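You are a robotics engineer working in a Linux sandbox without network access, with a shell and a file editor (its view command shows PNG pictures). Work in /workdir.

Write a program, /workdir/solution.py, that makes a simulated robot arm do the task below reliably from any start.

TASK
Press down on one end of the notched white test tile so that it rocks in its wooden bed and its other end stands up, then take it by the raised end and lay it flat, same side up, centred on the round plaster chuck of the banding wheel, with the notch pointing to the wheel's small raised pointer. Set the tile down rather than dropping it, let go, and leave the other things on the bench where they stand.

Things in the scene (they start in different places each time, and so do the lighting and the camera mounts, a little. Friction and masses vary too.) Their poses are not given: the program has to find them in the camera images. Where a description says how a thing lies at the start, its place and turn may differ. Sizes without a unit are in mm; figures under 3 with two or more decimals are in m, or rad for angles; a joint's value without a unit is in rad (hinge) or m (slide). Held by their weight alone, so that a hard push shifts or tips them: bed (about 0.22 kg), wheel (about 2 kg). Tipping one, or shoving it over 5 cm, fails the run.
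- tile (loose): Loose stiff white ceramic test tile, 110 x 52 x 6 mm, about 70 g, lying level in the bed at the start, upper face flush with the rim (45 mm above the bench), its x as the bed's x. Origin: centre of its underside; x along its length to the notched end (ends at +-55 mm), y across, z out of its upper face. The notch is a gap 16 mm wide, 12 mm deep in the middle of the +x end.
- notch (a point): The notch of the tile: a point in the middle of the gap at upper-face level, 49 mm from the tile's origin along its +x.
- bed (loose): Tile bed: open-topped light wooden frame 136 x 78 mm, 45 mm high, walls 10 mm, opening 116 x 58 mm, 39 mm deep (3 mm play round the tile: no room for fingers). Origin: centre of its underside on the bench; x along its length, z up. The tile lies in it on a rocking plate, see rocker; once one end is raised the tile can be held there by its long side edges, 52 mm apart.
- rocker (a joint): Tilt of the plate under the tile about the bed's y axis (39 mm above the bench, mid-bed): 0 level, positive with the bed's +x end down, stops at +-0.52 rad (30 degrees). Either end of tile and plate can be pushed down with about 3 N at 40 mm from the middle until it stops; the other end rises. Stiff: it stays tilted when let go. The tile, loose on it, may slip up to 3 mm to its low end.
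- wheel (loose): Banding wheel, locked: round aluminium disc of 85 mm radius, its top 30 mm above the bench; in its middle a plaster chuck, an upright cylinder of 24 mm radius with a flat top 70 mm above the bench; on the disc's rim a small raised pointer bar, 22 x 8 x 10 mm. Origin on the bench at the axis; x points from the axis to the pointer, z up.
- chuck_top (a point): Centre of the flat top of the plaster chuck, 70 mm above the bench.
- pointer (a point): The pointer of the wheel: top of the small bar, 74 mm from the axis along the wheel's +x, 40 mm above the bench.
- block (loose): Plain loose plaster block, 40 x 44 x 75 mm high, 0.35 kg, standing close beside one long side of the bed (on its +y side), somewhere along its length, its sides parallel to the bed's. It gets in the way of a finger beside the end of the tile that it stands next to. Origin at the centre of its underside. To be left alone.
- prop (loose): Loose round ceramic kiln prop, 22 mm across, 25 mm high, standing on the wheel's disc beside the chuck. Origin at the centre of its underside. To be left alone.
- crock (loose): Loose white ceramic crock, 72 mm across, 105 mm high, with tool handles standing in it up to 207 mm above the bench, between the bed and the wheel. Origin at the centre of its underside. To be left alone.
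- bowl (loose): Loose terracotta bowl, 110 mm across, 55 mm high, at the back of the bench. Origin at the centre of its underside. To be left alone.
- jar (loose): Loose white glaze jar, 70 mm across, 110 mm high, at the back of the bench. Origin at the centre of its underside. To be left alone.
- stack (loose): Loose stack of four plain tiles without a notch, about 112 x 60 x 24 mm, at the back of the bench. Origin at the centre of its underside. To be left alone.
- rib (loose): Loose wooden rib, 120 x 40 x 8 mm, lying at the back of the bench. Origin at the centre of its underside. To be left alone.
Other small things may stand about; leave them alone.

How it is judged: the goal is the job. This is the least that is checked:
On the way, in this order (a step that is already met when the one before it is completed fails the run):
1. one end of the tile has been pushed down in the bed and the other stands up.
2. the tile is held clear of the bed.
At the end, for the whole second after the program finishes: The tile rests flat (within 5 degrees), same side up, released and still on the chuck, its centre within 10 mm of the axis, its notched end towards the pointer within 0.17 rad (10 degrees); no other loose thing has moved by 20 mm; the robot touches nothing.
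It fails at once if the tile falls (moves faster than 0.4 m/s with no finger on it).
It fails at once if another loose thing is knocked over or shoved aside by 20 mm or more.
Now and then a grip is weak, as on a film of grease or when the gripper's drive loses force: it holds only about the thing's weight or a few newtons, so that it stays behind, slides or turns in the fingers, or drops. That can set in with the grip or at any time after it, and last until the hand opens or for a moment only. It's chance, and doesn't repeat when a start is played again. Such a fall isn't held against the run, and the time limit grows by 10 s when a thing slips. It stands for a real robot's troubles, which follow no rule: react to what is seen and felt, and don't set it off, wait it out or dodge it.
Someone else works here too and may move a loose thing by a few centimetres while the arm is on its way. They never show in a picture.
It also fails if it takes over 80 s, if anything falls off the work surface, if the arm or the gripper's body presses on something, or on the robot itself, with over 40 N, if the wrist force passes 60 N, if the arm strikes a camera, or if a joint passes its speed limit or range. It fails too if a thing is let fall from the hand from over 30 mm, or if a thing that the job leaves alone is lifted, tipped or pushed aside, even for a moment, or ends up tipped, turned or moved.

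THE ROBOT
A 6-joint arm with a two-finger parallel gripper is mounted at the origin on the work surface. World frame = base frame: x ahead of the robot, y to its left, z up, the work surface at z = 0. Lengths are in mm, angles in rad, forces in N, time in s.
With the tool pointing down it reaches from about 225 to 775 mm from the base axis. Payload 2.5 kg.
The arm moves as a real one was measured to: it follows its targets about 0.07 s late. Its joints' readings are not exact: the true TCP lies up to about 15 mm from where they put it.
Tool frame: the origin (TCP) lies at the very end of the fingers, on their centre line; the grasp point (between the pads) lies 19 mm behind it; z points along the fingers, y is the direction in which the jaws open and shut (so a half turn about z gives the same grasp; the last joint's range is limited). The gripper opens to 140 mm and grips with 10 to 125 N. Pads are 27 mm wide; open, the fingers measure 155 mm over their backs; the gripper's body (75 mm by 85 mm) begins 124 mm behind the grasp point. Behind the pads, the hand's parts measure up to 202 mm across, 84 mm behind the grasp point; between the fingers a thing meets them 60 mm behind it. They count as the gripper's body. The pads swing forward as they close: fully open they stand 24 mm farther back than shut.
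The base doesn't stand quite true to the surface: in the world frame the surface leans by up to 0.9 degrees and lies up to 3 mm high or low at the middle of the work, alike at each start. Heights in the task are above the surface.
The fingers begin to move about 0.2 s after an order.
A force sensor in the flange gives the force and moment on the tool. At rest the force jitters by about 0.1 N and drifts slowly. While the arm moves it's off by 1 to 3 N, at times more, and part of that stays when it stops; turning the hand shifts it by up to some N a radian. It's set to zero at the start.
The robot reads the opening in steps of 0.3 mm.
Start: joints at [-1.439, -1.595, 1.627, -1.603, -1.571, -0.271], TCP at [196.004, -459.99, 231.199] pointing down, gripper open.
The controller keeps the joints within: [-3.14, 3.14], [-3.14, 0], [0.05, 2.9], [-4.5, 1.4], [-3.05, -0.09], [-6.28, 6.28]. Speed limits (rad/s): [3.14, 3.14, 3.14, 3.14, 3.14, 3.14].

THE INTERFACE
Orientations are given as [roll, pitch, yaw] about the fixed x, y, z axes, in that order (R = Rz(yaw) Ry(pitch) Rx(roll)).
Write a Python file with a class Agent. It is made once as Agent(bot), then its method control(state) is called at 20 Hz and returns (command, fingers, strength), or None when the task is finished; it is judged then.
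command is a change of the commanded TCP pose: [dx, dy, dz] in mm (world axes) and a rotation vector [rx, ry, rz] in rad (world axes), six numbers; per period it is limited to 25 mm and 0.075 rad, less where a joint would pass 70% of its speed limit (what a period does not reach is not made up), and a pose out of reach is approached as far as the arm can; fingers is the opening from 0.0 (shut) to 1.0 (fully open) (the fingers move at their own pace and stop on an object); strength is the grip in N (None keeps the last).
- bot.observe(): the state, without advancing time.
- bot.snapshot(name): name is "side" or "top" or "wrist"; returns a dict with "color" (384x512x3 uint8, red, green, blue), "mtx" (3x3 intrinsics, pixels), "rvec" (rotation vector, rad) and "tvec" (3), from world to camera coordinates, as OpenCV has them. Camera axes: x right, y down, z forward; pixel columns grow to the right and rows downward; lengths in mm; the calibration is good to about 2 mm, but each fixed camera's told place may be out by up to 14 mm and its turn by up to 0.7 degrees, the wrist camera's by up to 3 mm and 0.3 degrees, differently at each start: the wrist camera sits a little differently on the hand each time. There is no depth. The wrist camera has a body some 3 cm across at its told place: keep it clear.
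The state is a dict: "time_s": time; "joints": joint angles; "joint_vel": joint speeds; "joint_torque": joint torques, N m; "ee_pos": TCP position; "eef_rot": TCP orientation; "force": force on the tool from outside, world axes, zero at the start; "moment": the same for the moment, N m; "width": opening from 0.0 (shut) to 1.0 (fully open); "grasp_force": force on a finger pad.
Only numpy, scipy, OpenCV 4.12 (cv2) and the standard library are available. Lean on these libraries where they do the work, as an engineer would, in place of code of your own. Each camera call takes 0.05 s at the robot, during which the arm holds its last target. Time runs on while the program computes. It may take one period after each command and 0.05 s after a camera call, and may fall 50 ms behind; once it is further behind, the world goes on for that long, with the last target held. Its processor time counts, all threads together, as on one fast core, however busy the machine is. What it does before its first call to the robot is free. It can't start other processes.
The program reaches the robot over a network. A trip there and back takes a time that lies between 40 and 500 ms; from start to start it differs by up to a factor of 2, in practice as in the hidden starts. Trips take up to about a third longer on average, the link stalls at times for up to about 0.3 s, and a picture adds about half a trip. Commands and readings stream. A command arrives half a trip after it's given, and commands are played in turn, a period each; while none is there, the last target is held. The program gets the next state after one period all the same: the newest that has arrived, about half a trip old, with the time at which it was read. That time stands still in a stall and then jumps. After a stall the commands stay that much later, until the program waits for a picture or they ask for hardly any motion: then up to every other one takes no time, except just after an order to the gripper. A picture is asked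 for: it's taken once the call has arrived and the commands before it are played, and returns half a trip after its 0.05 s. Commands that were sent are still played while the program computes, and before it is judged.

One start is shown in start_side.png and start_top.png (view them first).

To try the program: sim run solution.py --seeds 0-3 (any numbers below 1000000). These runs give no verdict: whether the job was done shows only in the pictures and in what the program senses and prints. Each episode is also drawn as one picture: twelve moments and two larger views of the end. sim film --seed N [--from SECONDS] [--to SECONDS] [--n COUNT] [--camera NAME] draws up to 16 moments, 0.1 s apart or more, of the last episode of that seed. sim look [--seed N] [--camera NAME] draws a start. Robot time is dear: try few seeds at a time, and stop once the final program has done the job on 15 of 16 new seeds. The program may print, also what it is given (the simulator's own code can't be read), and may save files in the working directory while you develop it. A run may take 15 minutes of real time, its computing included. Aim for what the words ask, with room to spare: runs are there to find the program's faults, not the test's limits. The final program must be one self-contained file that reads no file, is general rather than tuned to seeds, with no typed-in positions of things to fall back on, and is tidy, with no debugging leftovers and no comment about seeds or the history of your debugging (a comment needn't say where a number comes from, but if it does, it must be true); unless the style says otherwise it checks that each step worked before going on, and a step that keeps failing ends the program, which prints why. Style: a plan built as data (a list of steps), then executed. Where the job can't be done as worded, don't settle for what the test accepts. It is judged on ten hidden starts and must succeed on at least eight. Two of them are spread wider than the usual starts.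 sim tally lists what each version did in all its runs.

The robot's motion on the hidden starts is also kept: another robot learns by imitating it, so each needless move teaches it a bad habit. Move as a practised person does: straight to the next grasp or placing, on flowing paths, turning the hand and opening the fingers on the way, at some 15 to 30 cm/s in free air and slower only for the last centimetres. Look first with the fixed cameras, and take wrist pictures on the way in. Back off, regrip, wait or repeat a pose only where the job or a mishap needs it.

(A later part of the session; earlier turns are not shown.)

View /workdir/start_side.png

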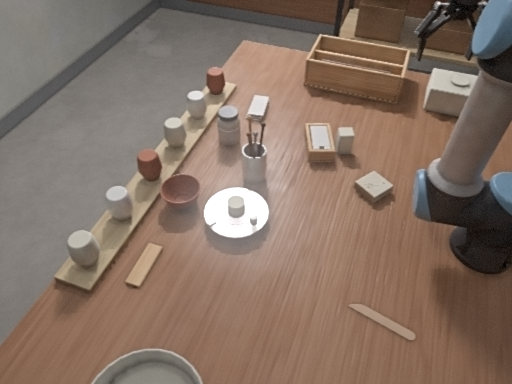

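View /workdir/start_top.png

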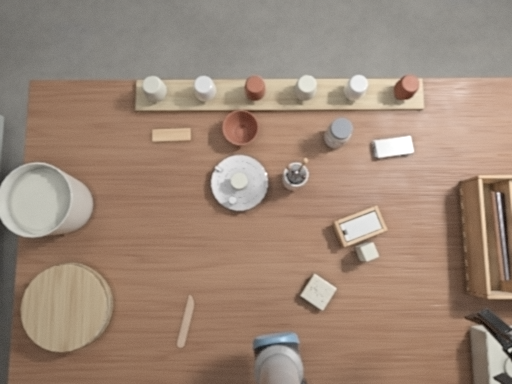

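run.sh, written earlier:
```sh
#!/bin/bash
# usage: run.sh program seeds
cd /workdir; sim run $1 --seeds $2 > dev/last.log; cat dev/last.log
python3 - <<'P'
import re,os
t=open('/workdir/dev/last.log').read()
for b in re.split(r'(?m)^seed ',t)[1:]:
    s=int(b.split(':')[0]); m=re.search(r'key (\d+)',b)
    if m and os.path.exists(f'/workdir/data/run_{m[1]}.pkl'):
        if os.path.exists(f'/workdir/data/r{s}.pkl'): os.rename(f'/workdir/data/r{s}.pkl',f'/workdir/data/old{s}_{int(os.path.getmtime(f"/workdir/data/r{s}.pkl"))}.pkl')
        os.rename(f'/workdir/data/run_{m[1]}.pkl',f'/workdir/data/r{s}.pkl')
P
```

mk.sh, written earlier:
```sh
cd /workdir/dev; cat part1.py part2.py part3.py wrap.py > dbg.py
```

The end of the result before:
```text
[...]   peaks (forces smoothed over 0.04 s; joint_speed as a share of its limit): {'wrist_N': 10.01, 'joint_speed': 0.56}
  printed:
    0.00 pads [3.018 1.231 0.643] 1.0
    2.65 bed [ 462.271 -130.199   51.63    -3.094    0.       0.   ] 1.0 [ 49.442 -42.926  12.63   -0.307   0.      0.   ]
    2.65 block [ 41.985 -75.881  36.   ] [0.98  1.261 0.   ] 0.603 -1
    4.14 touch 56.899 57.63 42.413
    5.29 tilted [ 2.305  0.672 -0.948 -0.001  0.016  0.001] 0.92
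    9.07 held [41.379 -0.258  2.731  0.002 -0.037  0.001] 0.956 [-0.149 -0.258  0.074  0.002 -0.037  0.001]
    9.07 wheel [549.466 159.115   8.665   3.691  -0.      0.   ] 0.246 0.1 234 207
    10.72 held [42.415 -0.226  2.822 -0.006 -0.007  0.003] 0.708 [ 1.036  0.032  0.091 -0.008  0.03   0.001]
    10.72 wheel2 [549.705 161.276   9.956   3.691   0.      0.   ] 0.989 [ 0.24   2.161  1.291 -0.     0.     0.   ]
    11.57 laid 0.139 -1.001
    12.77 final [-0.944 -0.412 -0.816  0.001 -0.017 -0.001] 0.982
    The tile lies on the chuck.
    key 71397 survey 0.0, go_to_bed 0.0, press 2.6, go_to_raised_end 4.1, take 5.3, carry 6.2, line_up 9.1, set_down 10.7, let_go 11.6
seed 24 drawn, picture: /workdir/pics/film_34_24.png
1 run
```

```bash
cd /workdir; sim film --seed 23 --from 9.5 --to 16 --n 16; cd dev; python3 show.py 23 24
```

View /workdir/pics/a.png

View /workdir/pics/part_2_23.png

```text
picture: /workdir/pics/part_2_23.png
```

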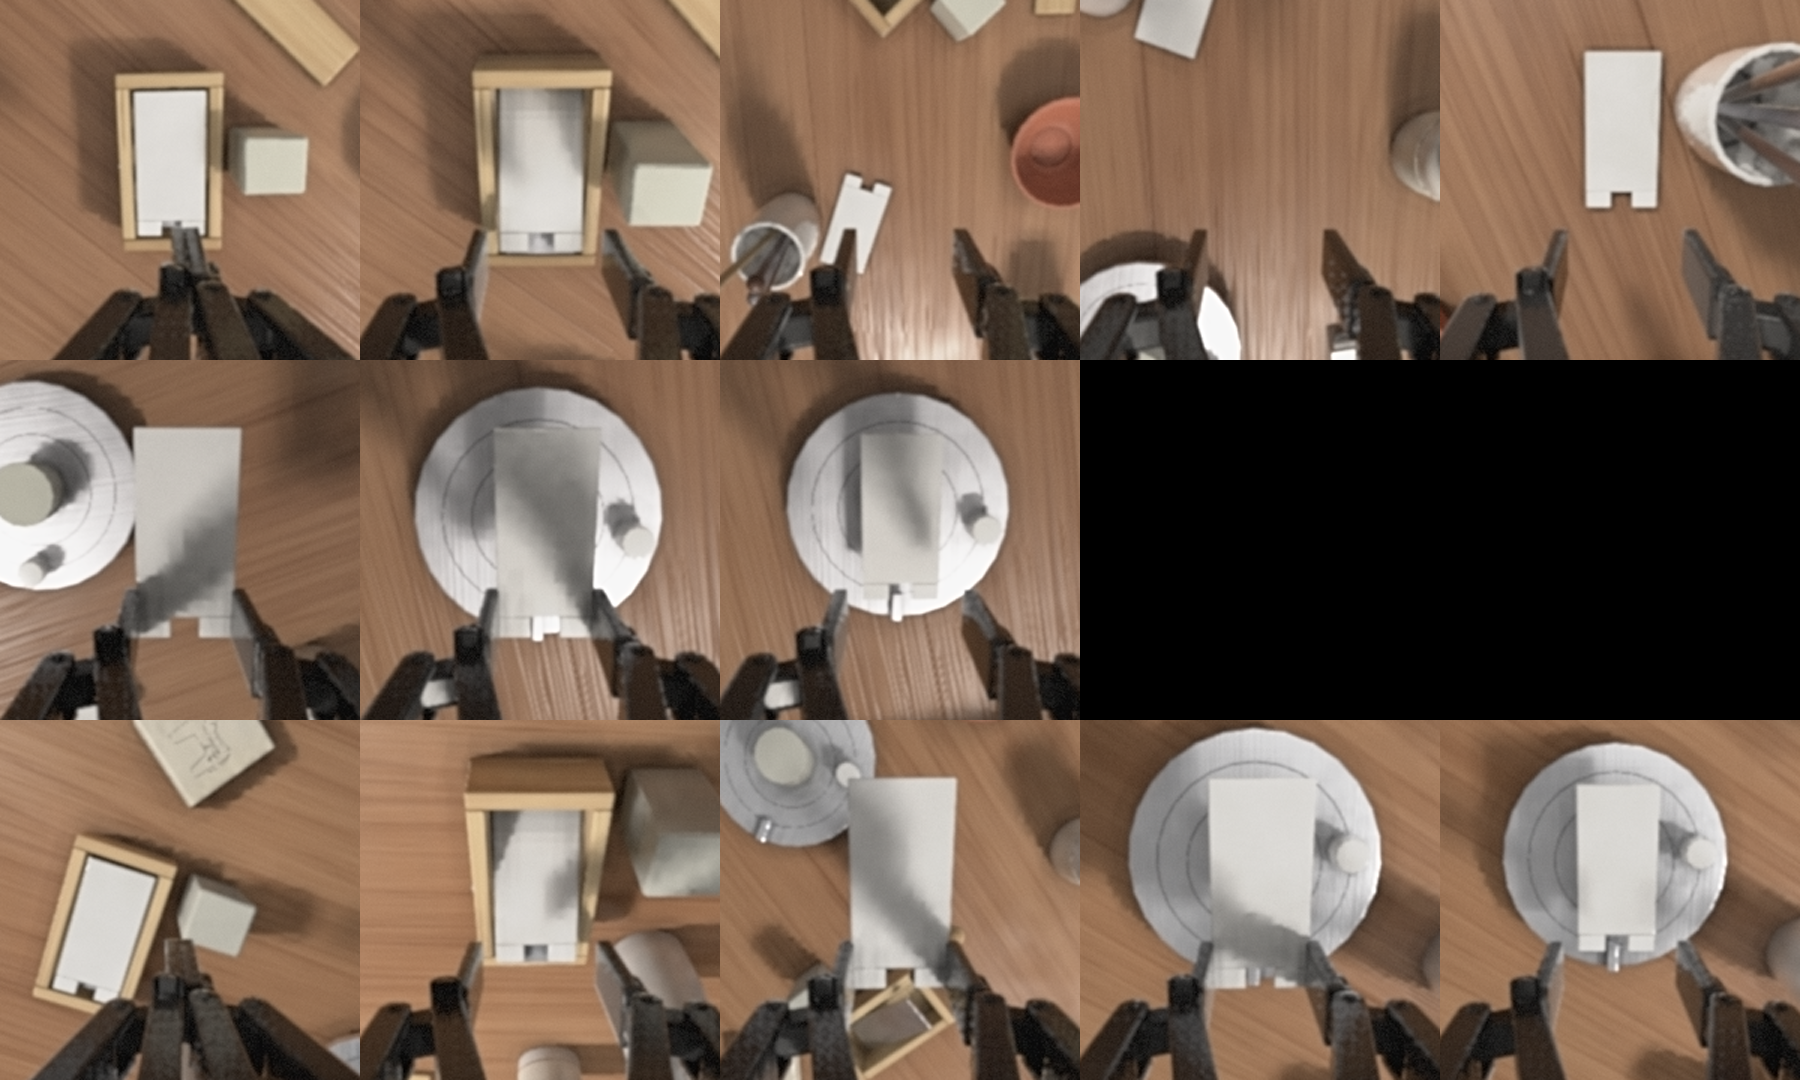

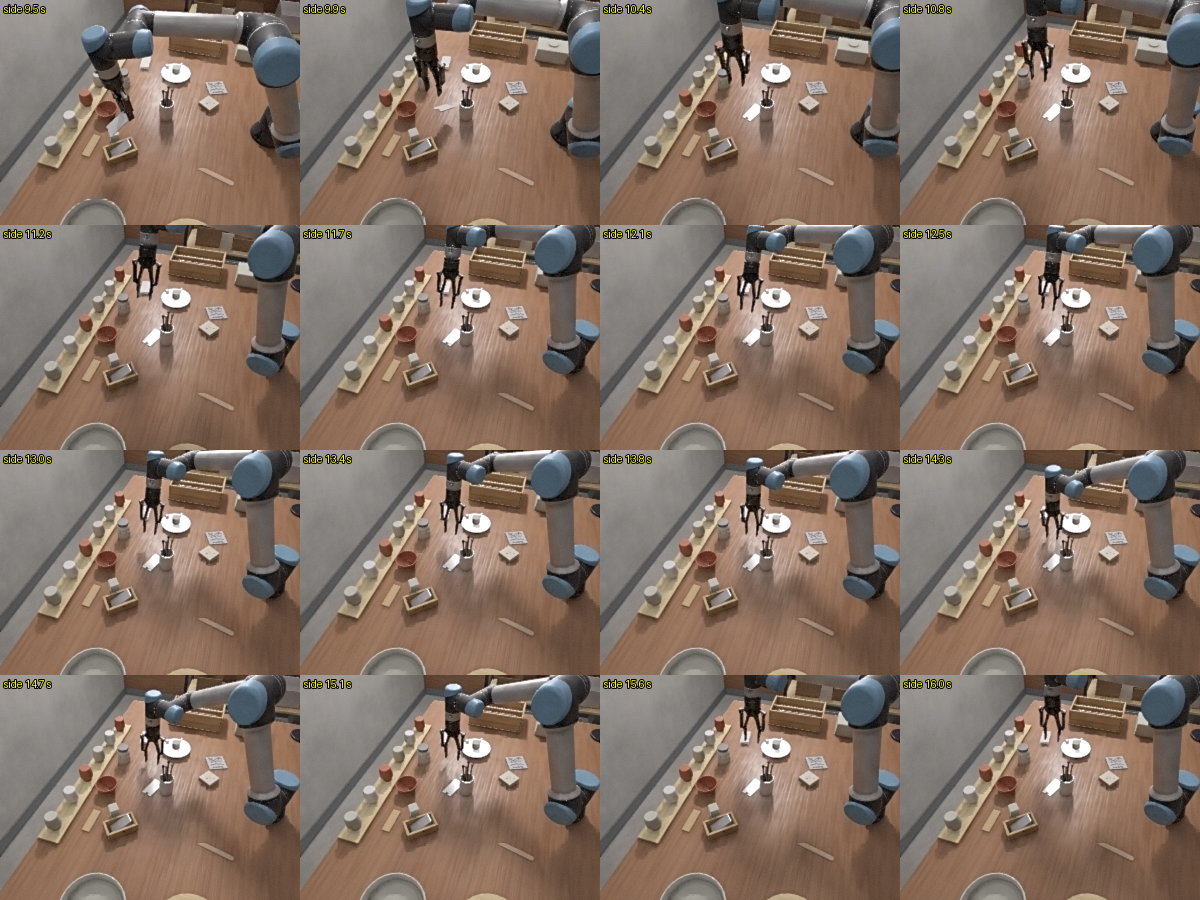

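```bash
cd /workdir/dev; python3 - <<'E'
s=open('part3.py').read()
def rep(a,b):
    global s
    assert a in s,a
    s=s.replace(a,b)
rep('''        print("The tile's two faces look alike: if it has fallen and turned over, that cannot be seen.")
''','')
rep('''        return Setback(reason, "retake" if above_bed else "fetch")''','''        self.has_fallen |= not above_bed
        return Setback(reason, "retake" if above_bed else "fetch")''')
rep("        self.grip_is_weak = False\n","        self.grip_is_weak = self.has_fallen = False\n")
rep('''        print("The tile lies on the chuck.")''','''        print("The tile lies on the chuck.")
        if self.has_fallen:
            print("It fell on the way and may have turned over: its two faces look alike.")''')
rep("swung(self.held, np.pi / 2 - self.held[4])","swung(self.held, 1.5 - self.held[4])")
rep("np.linspace(np.pi / 2, 0.13, 9)","np.linspace(np.pi / 2, 0.09, 9)")
open('part3.py','w').write(s)
E
sh mk.sh
(cat dbg.py; cat <<'E'
_g=Agent.go_to_raised_end
def g(s):
    yield from _g(s)
    t=s.grasp.tile; s.grasp=s.grasp._replace(hand=shifted(shifted(t,-33,0,-4,pitch=-1.0),z=0)); s.n=0
g.__name__='go_to_raised_end'; Agent.go_to_raised_end=g
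_c=Agent.control
def c(s,st):
    if s.tag=='carry' and s.n>=0:
        s.n+=1
        if s.n==25: st=dict(st,grasp_force=1.); s.n=-1
    return _c(s,st)
Agent.control=c
E
) > tf.py; ./run.sh dev/tf.py 25 | cut -c1-280; python3 show.py 25
```

View /workdir/pics/a.png

```text
seed 25: ran (9.76 s, 0.16 s of it while the program computed)
  peaks (forces smoothed over 0.04 s; joint_speed as a share of its limit): {'wrist_N': 14.64, 'joint_speed': 0.39}
  printed:
    0.00 pads [0.211 1.169 2.769] 1.0
    4.34 bed [570.215 141.438  47.274  -0.829  -0.001  -0.   ] 1.0 [16.273  3.066  8.274 -0.008 -0.001 -0.   ]
    4.34 block [25.501 68.192 36.   ] [-0.029  0.119  0.   ] 0.644 1
    5.85 touch 54.457 53.274 39.971
    7.02 tilted [-2.629 -0.761 -1.55  -0.007 -0.011  0.004] 0.907
    Giving up at 'take the tile': there is no clear way to the wheel within the arm's reach.
    key 59487 survey 0.0, go_to_bed 0.0, press 4.3, go_to_raised_end 5.8, take 7.0
seed 25 drawn, picture: /workdir/pics/film_35_25.png
1 run
```

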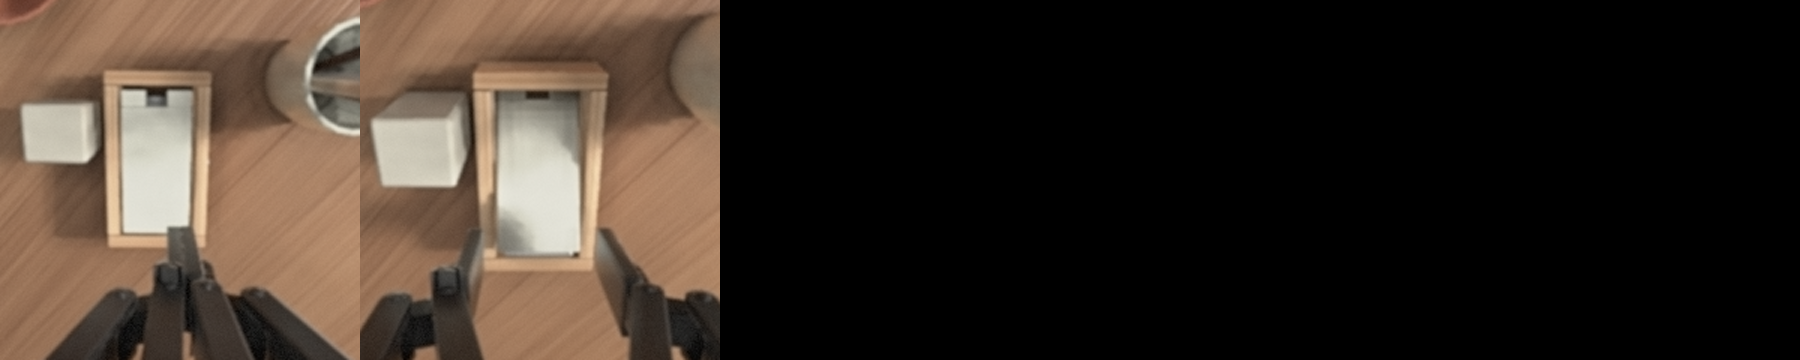

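```bash
cd /workdir/dev; python3 - <<'E'
s=open('part3.py').read()
def rep(a,b):
    global s
    assert a in s,a
    s=s.replace(a,b)
rep('''        if not routes:
            raise Setback("there is no clear way to the wheel within the arm's reach")
        return min(routes, key=lambda route: route[0])[1]''','''        return min(routes, key=lambda route: route[0])[1] if routes else None''')
rep("on the way in to the chuck.\"\"\"","on the way in to the chuck, or None.\"\"\"")
rep('''self.plan_carry(), None
''','''self.plan_carry(), None
        if route is None:
            raise Setback("there is no clear way to the wheel with this hold", "put down")
''')
rep("def travel(self, goal, points, **options):","def travel(self, goal, points, watch=None, remedy=None):")
rep('''within the arm's reach")
        yield from self.follow(waypoints, **options)''','''within the arm's reach", remedy)
        yield from self.follow(waypoints, watch)''')
rep('''hand_points(TILE_WIDTH, self.held), watch=lambda: self.feel_grip("place"))''','''hand_points(TILE_WIDTH, self.held),
                               watch=lambda: self.feel_grip("place"), remedy="put down")''')
open('part3.py','w').write(s)
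E
n=$(wc -l < dbg.py); tail -n +$((n+1)) tf.py > tail.tmp; sh mk.sh; cat dbg.py tail.tmp > tf.py; ./run.sh dev/tf.py 25 | cut -c1-280; python3 show.py 25; cd ..; sim film --seed 25 --from 9 --to 17 --n 16
```

```text
seed 25: ran (28.72 s, 0.21 s of it while the program computed)
  peaks (forces smoothed over 0.04 s; joint_speed as a share of its limit): {'wrist_N': 20.52, 'joint_speed': 0.56}
  printed:
    0.00 pads [0.211 1.169 2.769] 1.0
    4.28 bed [570.223 141.415  47.29   -0.829  -0.001  -0.   ] 1.0 [16.281  3.043  8.29  -0.009 -0.001 -0.   ]
    4.28 block [25.437 68.216 36.   ] [-0.094  0.143  0.   ] 0.644 1
    5.79 touch 54.459 53.29 39.972
    6.96 tilted [-2.598 -0.716 -1.536 -0.007 -0.007  0.004] 0.96
    Setback at 'carry it to the wheel': there is no clear way to the wheel with this hold.
    14.21 search [443.023 270.44   13.583   5.449  -0.078   0.028]
    15.38 tile [442.781 270.091  11.153   5.445  -0.034   0.004] 1.0 13.583
    18.88 WEAK force 1.0
    Setback at 'carry it to the wheel': the grip has gone weak.
    19.35 held [-1.368 -0.552 -1.277  0.    -0.013  0.   ] 0.985 [-1.368 -0.552 -2.007  0.    -0.013  0.   ]
    21.87 held [-1.695 -0.035 -1.927  0.003 -0.008 -0.   ] 0.956 [-0.327  0.517 -0.65   0.002  0.005 -0.   ]
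    Setback at 'carry it to the wheel': the wheel is not to be seen.
    22.12 held [-1.677 -0.058 -1.871  0.002 -0.009 -0.001] 0.956 [ 0.018 -0.023  0.056 -0.    -0.    -0.   ]
    23.27 held [-1.71   0.055 -1.809  0.004 -0.005 -0.   ] 0.956 [-0.033  0.113  0.062  0.001  0.003  0.   ]
    23.27 wheel [ 476.602 -350.81    15.545    1.798    0.      -0.   ] 0.526 0.058 101 97
    24.53 held [-1.638  0.015 -1.108  0.003 -0.023 -0.001] 0.912 [ 0.073 -0.04   0.701 -0.001 -0.018 -0.   ]
    24.53 wheel2 [ 475.43  -350.705   13.348    1.798    0.       0.   ] 0.987 [-1.172  0.105 -2.197 -0.     0.     0.   ]
    25.79 laid -1.209 -2.419
    27.10 final [-0.392 -0.256  0.017 -0.003  0.013  0.006] 1.0
    The tile lies on the chuck.
    key 59487 survey 0.0, go_to_bed 0.0, press 4.3, go_to_raised_end 5.8, take 7.0, carry 8.4, lay_on_bench 8.4, find_tile 13.8, go_to_tile 14.2, take 15.4, carry 17.6, check_hold 19.1, carry 19.4, check_hold 21.9, carry 22.1, line_up 23.3, set_down 24.5, let_go 25.8
seed 25 drawn, picture: /workdir/pics/film_36_25.png
1 run
picture: /workdir/pics/part_3_25.png
```

View /workdir/pics/part_3_25.png

```bash
cd /workdir/dev; cat > t13.py <<'E'
from lib import *
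log,sh=run(25)
x=[x for x in sh if x[0]=='carry'][0]; iw,ih,h=views(x); m=x[4]
ih.hide(apply(frame(m['held']),TILE_CORNERS)); iw.hidden=ih.hidden
iw.hide(np.r_[m['crock'],11]+box((-45,45),(-45,45),(105,207)))
f=find_wheel(iw,m['wheel'][:2],(110,110),m['wheel'][2],10); print(f,m['wheel'],h)
cv2.imwrite('../pics/b.png',draw(iw,np.r_[apply(frame(f.pose),DISC_EDGES[:,0]),apply(frame(m['wheel']),DISC_EDGES[::6,0])],(0,384,0,512),2))
E
python3 t13.py
```

View /workdir/pics/b.png

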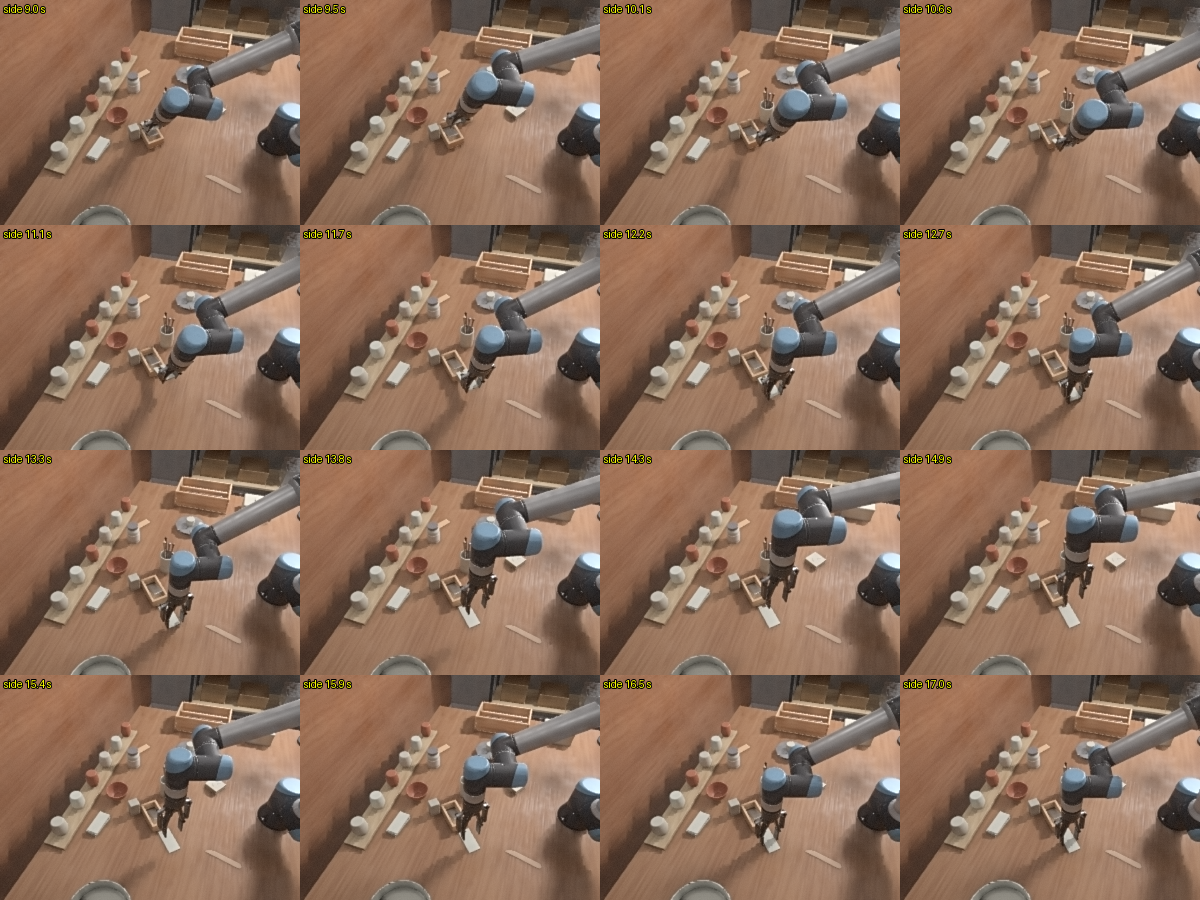

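```text
Fit(pose=array([ 473.46 , -352.651,    7.979,    0.   ,   -0.   ,    0.   ]), support=0.0) [ 480.66  -340.503    8.29     1.763    0.      -0.   ] [ 536.919 -238.18   219.697    1.753    0.012    0.   ]
```

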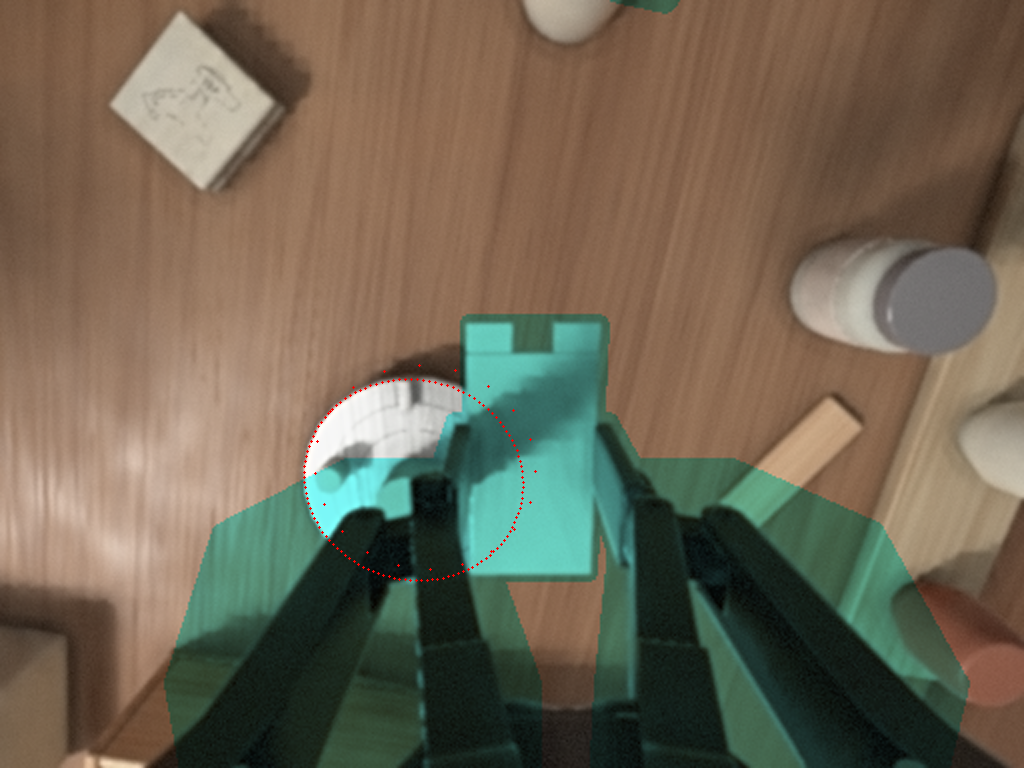

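```bash
cd /workdir/dev; python3 - <<'E'
s=open('part3.py').read()
def rep(a,b):
    global s
    assert a in s,a
    s=s.replace(a,b)
a=s.index("        poses = np.array([place + [radius"); b=s.index("        for tried in")
s=s[:a]+'''        rim = apply(frame(self.wheel), DISC_EDGES[::5, 0])
        offsets = product((95, 140, 185), (80, 115, 150), np.radians(range(0, 360, 20)))
        poses = place + [[radius * np.cos(a), radius * np.sin(a), height, 0, 0, 0] for height, radius, a in offsets]
        to_hand = np.linalg.inv(frame(poses))
        good = (view.sees(apply(to_hand, pointer)).all(1) & (view.sees(apply(to_hand, rim)).mean(1) > 0.5)
                & (joint_angles(poses)[:, 2] > 0.45))
'''+s[b:]
rep("from which the pointer shows beside","from which the pointer and most of the rim show beside")
open('part3.py','w').write(s)
E
sed -i 's/cpu=time.process_time()-t0/cpu=time.process_time()-t0; assert r/; s/hand_points(68)/hand_points(62)/g; s/x=-20,z=95/x=-20,z=102/; s/ or row\[14\]<-12//' t12.py; python3 t12.py 4; python3 - <<'E'
from util import *
ims=[]
for s in (6,10,103,156,24):
    log,sh=run(s); t=np.array([l[1]['time_s'] for l in log]); P=np.array([l[1]['ee_pos'] for l in log]); k=np.r_[True,np.diff(t)>0]; t,P=t[k],P[k]
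    v=np.linalg.norm(np.diff(P,axis=0),axis=1)/np.diff(t)
    im=np.full((320,1700,3),255,'u1')
    cv2.polylines(im,[np.c_[t[1:]*60,315-v].astype('i4')],False,(0,0,255)); cv2.polylines(im,[np.c_[t*60,315-P[:,2]].astype('i4')],False,(255,0,0))
    cv2.polylines(im,[np.c_[1300-P[:,1]*.7,315-P[:,2]*.7].astype('i4')],False,(0,0,0)); cv2.polylines(im,[np.c_[1300-P[:,1]*.7,300-(P[:,0]-200)*.7+60].astype('i4')],False,(0,160,0))
    ims.append(im)
cv2.imwrite('../pics/a.png',np.vstack(ims))
E
```

View /workdir/pics/a.png

```text
0 10 [  3.65   3.2    1.4   17.03   9.42  40.6   31.3   76.63 233.31   0.09 310.     0.12   2.     1.32  22.91   0.01]
Traceback (most recent call last):
  File "/workdir/dev/t12.py", line 31, in <module>
    a.pose=h; a.held=relative(t,h); t0=time.process_time(); r=a.plan_carry(); cpu=time.process_time()-t0; assert r
                                                                                                                 ^
AssertionError
```

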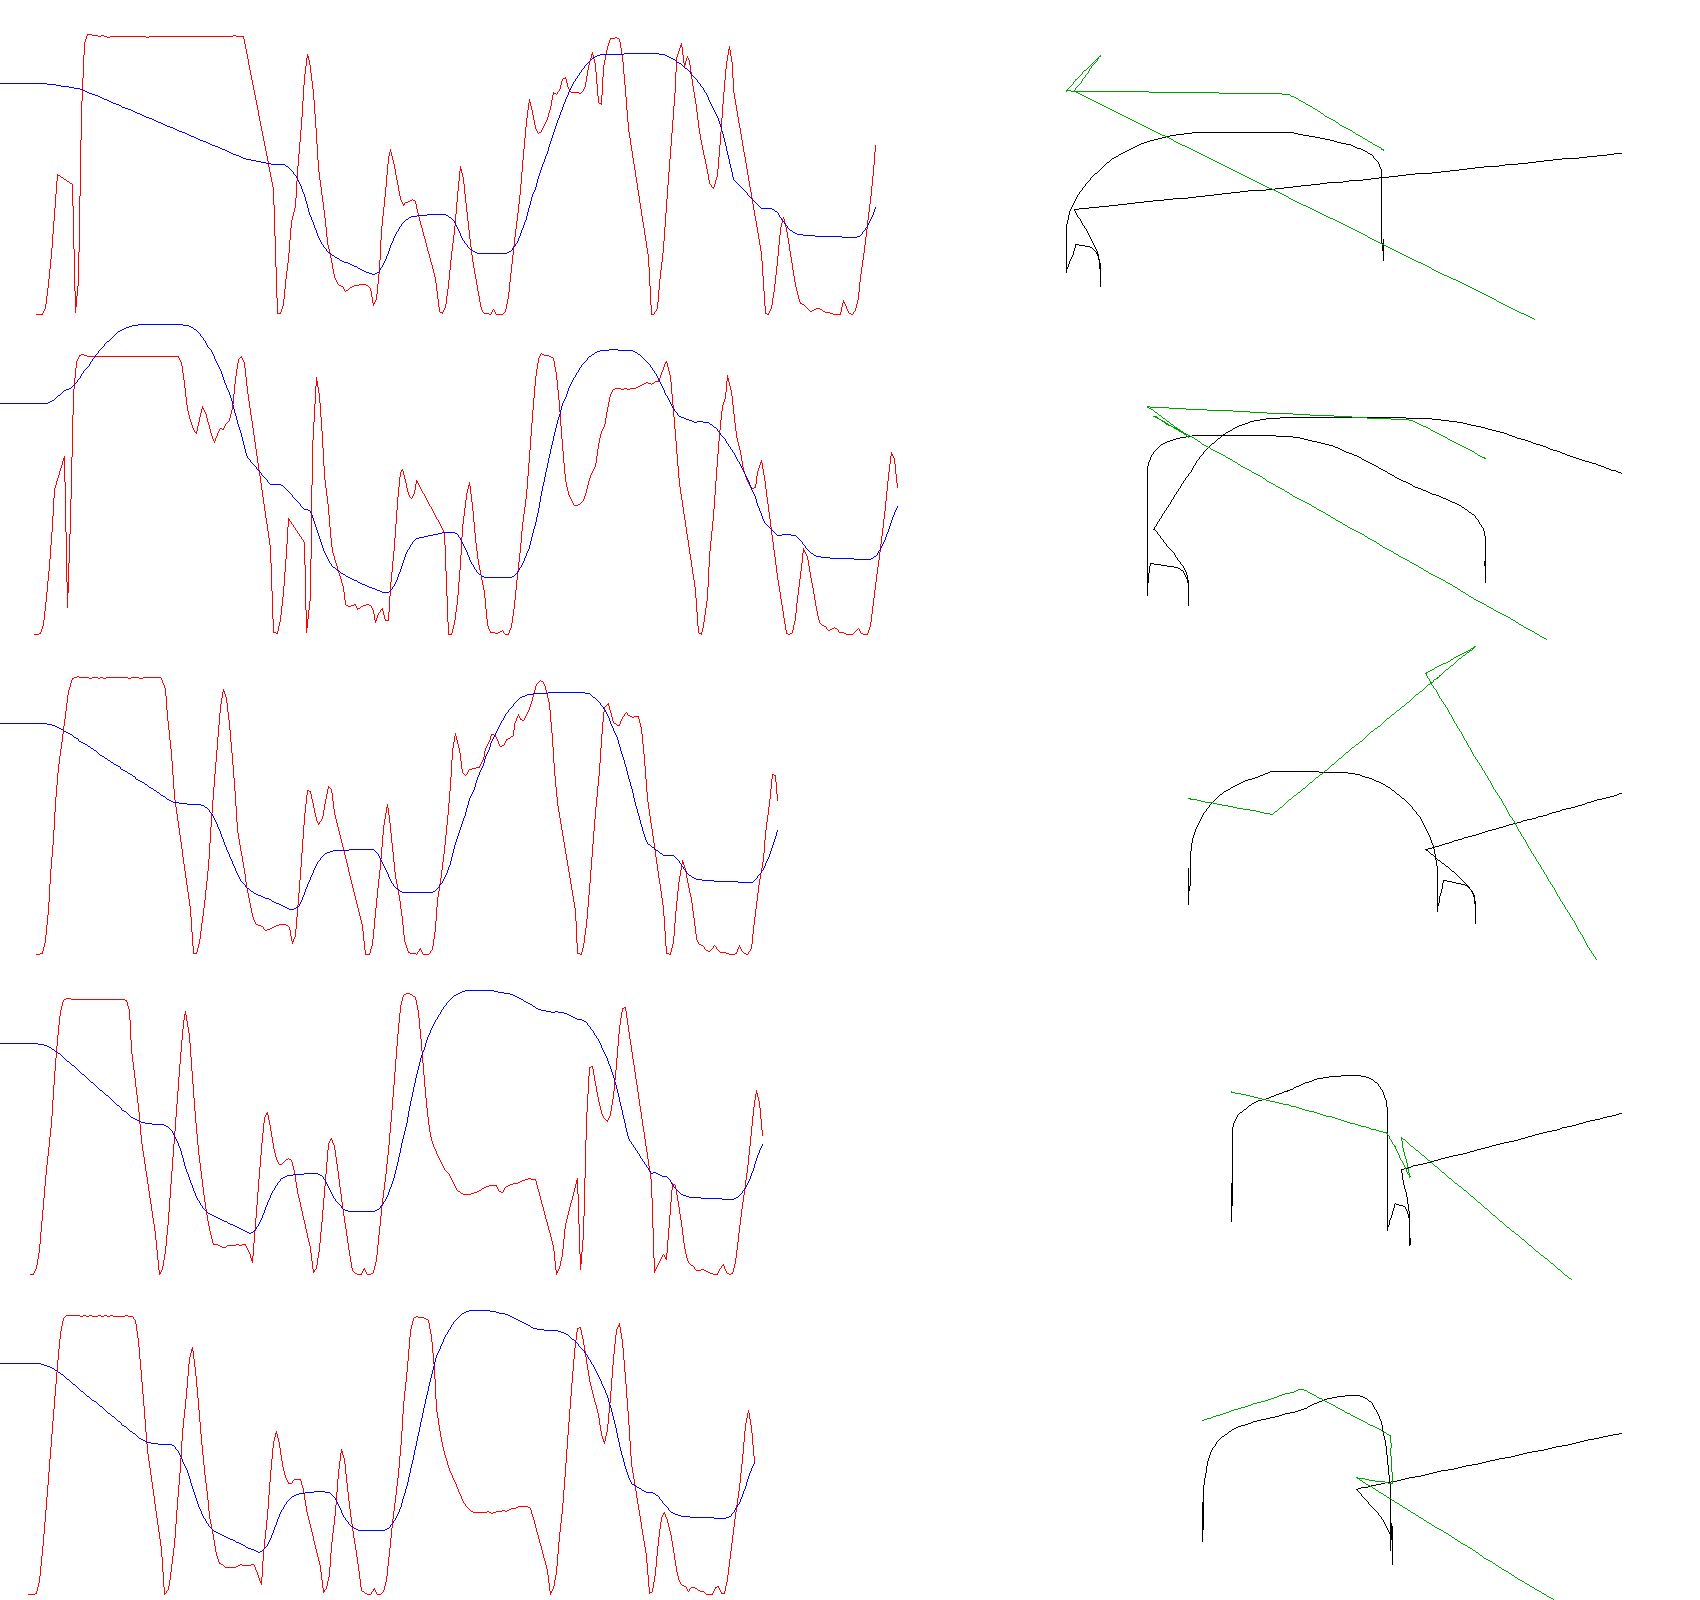

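```bash
cd /workdir/dev; python3 - <<'E'
s=open('part3.py').read()
def rep(a,b):
    global s
    assert a in s,a
    s=s.replace(a,b)
a=s.index("    def wheel_viewpoints"); b=s.index("    def free_spot")
s=s[:a]+'''    def wheel_viewpoints(self, start, place):
        """Poses from which the pointer shows beside the held tile, with the cost of going by each.

        The cost is the way from start to the placing pose, and more if little of the rim shows.
        """
        view = self.hand_view(np.zeros((384, 512, 3)), TILE_WIDTH)
        view.hide(apply(frame(self.held), TILE_CORNERS))
        pointer = apply(frame(self.wheel), box((50, 74, 98), (-24, 0, 24), (POINTER_Z,)))
        rim = apply(frame(self.wheel), DISC_EDGES[::5, 0])
        offsets = product((95, 140, 185), (80, 115, 150, 185), np.radians(range(0, 360, 15)))
        poses = place + [[radius * np.cos(a), radius * np.sin(a), height, 0, 0, 0] for height, radius, a in offsets]
        to_hand = np.linalg.inv(frame(poses))
        rim_share = view.sees(apply(to_hand, rim)).mean(1)
        good = view.sees(apply(to_hand, pointer)).all(1) & (rim_share > 0.35) & (joint_angles(poses)[:, 2] > 0.45)
        for tried in self.viewpoints:
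            good &= np.linalg.norm(poses[:, :2] - tried[:2], axis=1) > 120
        return [(length([start, pose, place]) + 500 * max(0.55 - share, 0), pose)
                for pose, share in zip(poses[good], rim_share[good])]

    def plan_carry(self):
        """The shortest route up and on to a viewpoint on the way in to the chuck, or None."""
        head = self.upwards(self.pose)
        place, points = self.place_pose(self.held, self.notch), hand_points(TILE_WIDTH, self.held)
        routes, tries = {}, Counter()       # for each height of viewpoint
        for cost, pose in sorted(self.wheel_viewpoints(head[-1], place), key=lambda option: option[0]):
            height = pose[2]
            if height in routes or tries[height] >= 3 or self.room(pose, points, CROCK_DOUBT) < CROCK_MARGIN:
                continue
            tries[height] += 1
            there = self.route(head, [pose], points)
            onward = there and self.route(there[-1:], self.upwards(place + there[-1] - pose)[::-1], points)
            if onward:
                routes[height] = (cost - length([head[-1], pose, place]) + length(there) + length(onward), there)
        return min(routes.values(), key=lambda route: route[0])[1] if routes else None

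'''+s[b:]
open('part3.py','w').write(s)
E
sed -i 's/; assert r$/\n        if r is None: print("NOROUTE",rep,i,a.bed[:2],a.wheel[:4],a.crock,len(a.wheel_viewpoints(a.pose,a.place_pose(a.held,a.notch)))); continue/' t12.py; python3 t12.py 8
```

```text
0 10 [  3.65   3.25   1.4   17.03   9.42  40.6   28.86  63.95 233.31   0.09 310.     0.12   2.     1.32  22.91   0.01]
NOROUTE 0 26 [ 535.395 -233.754] [610.655 196.934  10.      0.017] [569.025  53.59 ] 5
0 58 [  3.5    3.15   1.25  17.1   10.35  33.    33.   117.79 199.43   0.17 285.     0.06   2.45   1.46  -2.38   0.01]
0 68 [  1.95   2.95   1.45  32.14  60.37  48.18  36.86  27.     8.1    0.52 284.99   0.06   2.16   1.91  34.03   0.01]
1 10 [  3.65   2.45   1.55  17.03   9.52  40.6   22.01  26.81 112.9    0.09 284.98   0.12   0.58   1.38  22.91   0.01]
NOROUTE 1 34 [486.681 283.844] [ 646.301 -272.162   10.      -0.809] [606.491  33.841] 0
NOROUTE 1 50 [564.156 294.353] [ 647.592 -197.721   10.      -0.12 ] [517.874  12.316] 0
2 33 [  3.5    2.85   1.5   17.11  29.64  11.83  11.16  31.35  83.23   0.26 284.99   0.06   2.63   1.9    6.02   0.01]
2 35 [  1.35   3.05   1.7  183.18 234.47 215.63  23.26  27.     9.49   0.52 261.     0.04   2.84   1.77  25.02   0.01]
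3 68 [  1.95   2.3    1.4   35.22  55.55  38.83  29.55   6.     6.15   0.52 285.     0.06   1.58   1.87  34.03   0.01]
4 33 [  3.55   2.55   1.65  17.13   8.43  40.6   26.43  33.28 115.85   0.09 284.97   0.12   1.44   1.71   6.02   0.01]
4 58 [  3.55   3.9    1.25  17.06   7.47  31.93  23.2  139.77 205.03   0.17 285.     0.14   3.14   1.22   2.38   0.01]
NOROUTE 4 96 [354.796 303.308] [ 596.144 -213.887   10.      -0.124] [607.47   -3.289] 5
5 26 [  1.85   2.8    1.5  173.31 184.54 159.96  22.68  -1.8   -3.12   0.26 259.2    0.03   2.53   1.33  30.94   0.01]
5 33 [  3.55   3.4    1.45  17.13   9.21  40.6   23.8   27.57  83.62   0.09 310.     0.14   2.57   1.71   6.02   0.01]
5 41 [  1.75   1.85   1.75  96.51  96.61  79.2   29.25  12.05  11.84   0.26 258.95   0.06   0.39   1.76  11.55   0.01]
5 58 [  3.5    2.4    1.55  17.03   9.01  31.73  30.39  23.68  66.81   0.17 309.97   0.07   0.5    1.65   2.38   0.01]
5 68 [  2.65   2.45   1.85  73.99   3.67  40.6   24.26  36.69 101.15   0.09 284.98   0.14   1.39   1.25  34.03   0.01]
NOROUTE 5 82 [ 484.307 -124.865] [642.677 216.339  10.      0.133] [491.492  25.737] 0
5 90 [  2.15   2.9    1.1   77.   118.2   93.34  23.92  11.45  11.71   0.52 235.     0.04   2.58   1.82  39.26   0.01]
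7 27 [  1.7    2.35   1.6  251.49 290.12 254.79  21.61  11.77  11.6    0.26 257.87   0.04   0.     1.61  33.89   0.01]
[  1.3     1.5     1.1    16.84    3.673  11.826  11.158  -1.801  -3.122   0.    168.985   0.013   0.003   0.748 -44.645   0.013]
[  3.      2.75    1.5    77.182 141.438 126.611  29.188  48.257 134.618   0.26  259.406   0.043   1.537   1.553  25.024   0.014]
[  3.75    4.05    1.85  295.108 353.394 322.056 161.917 290.665 348.709   0.52  310.      0.18    3.354   2.171  45.524   0.025]
```

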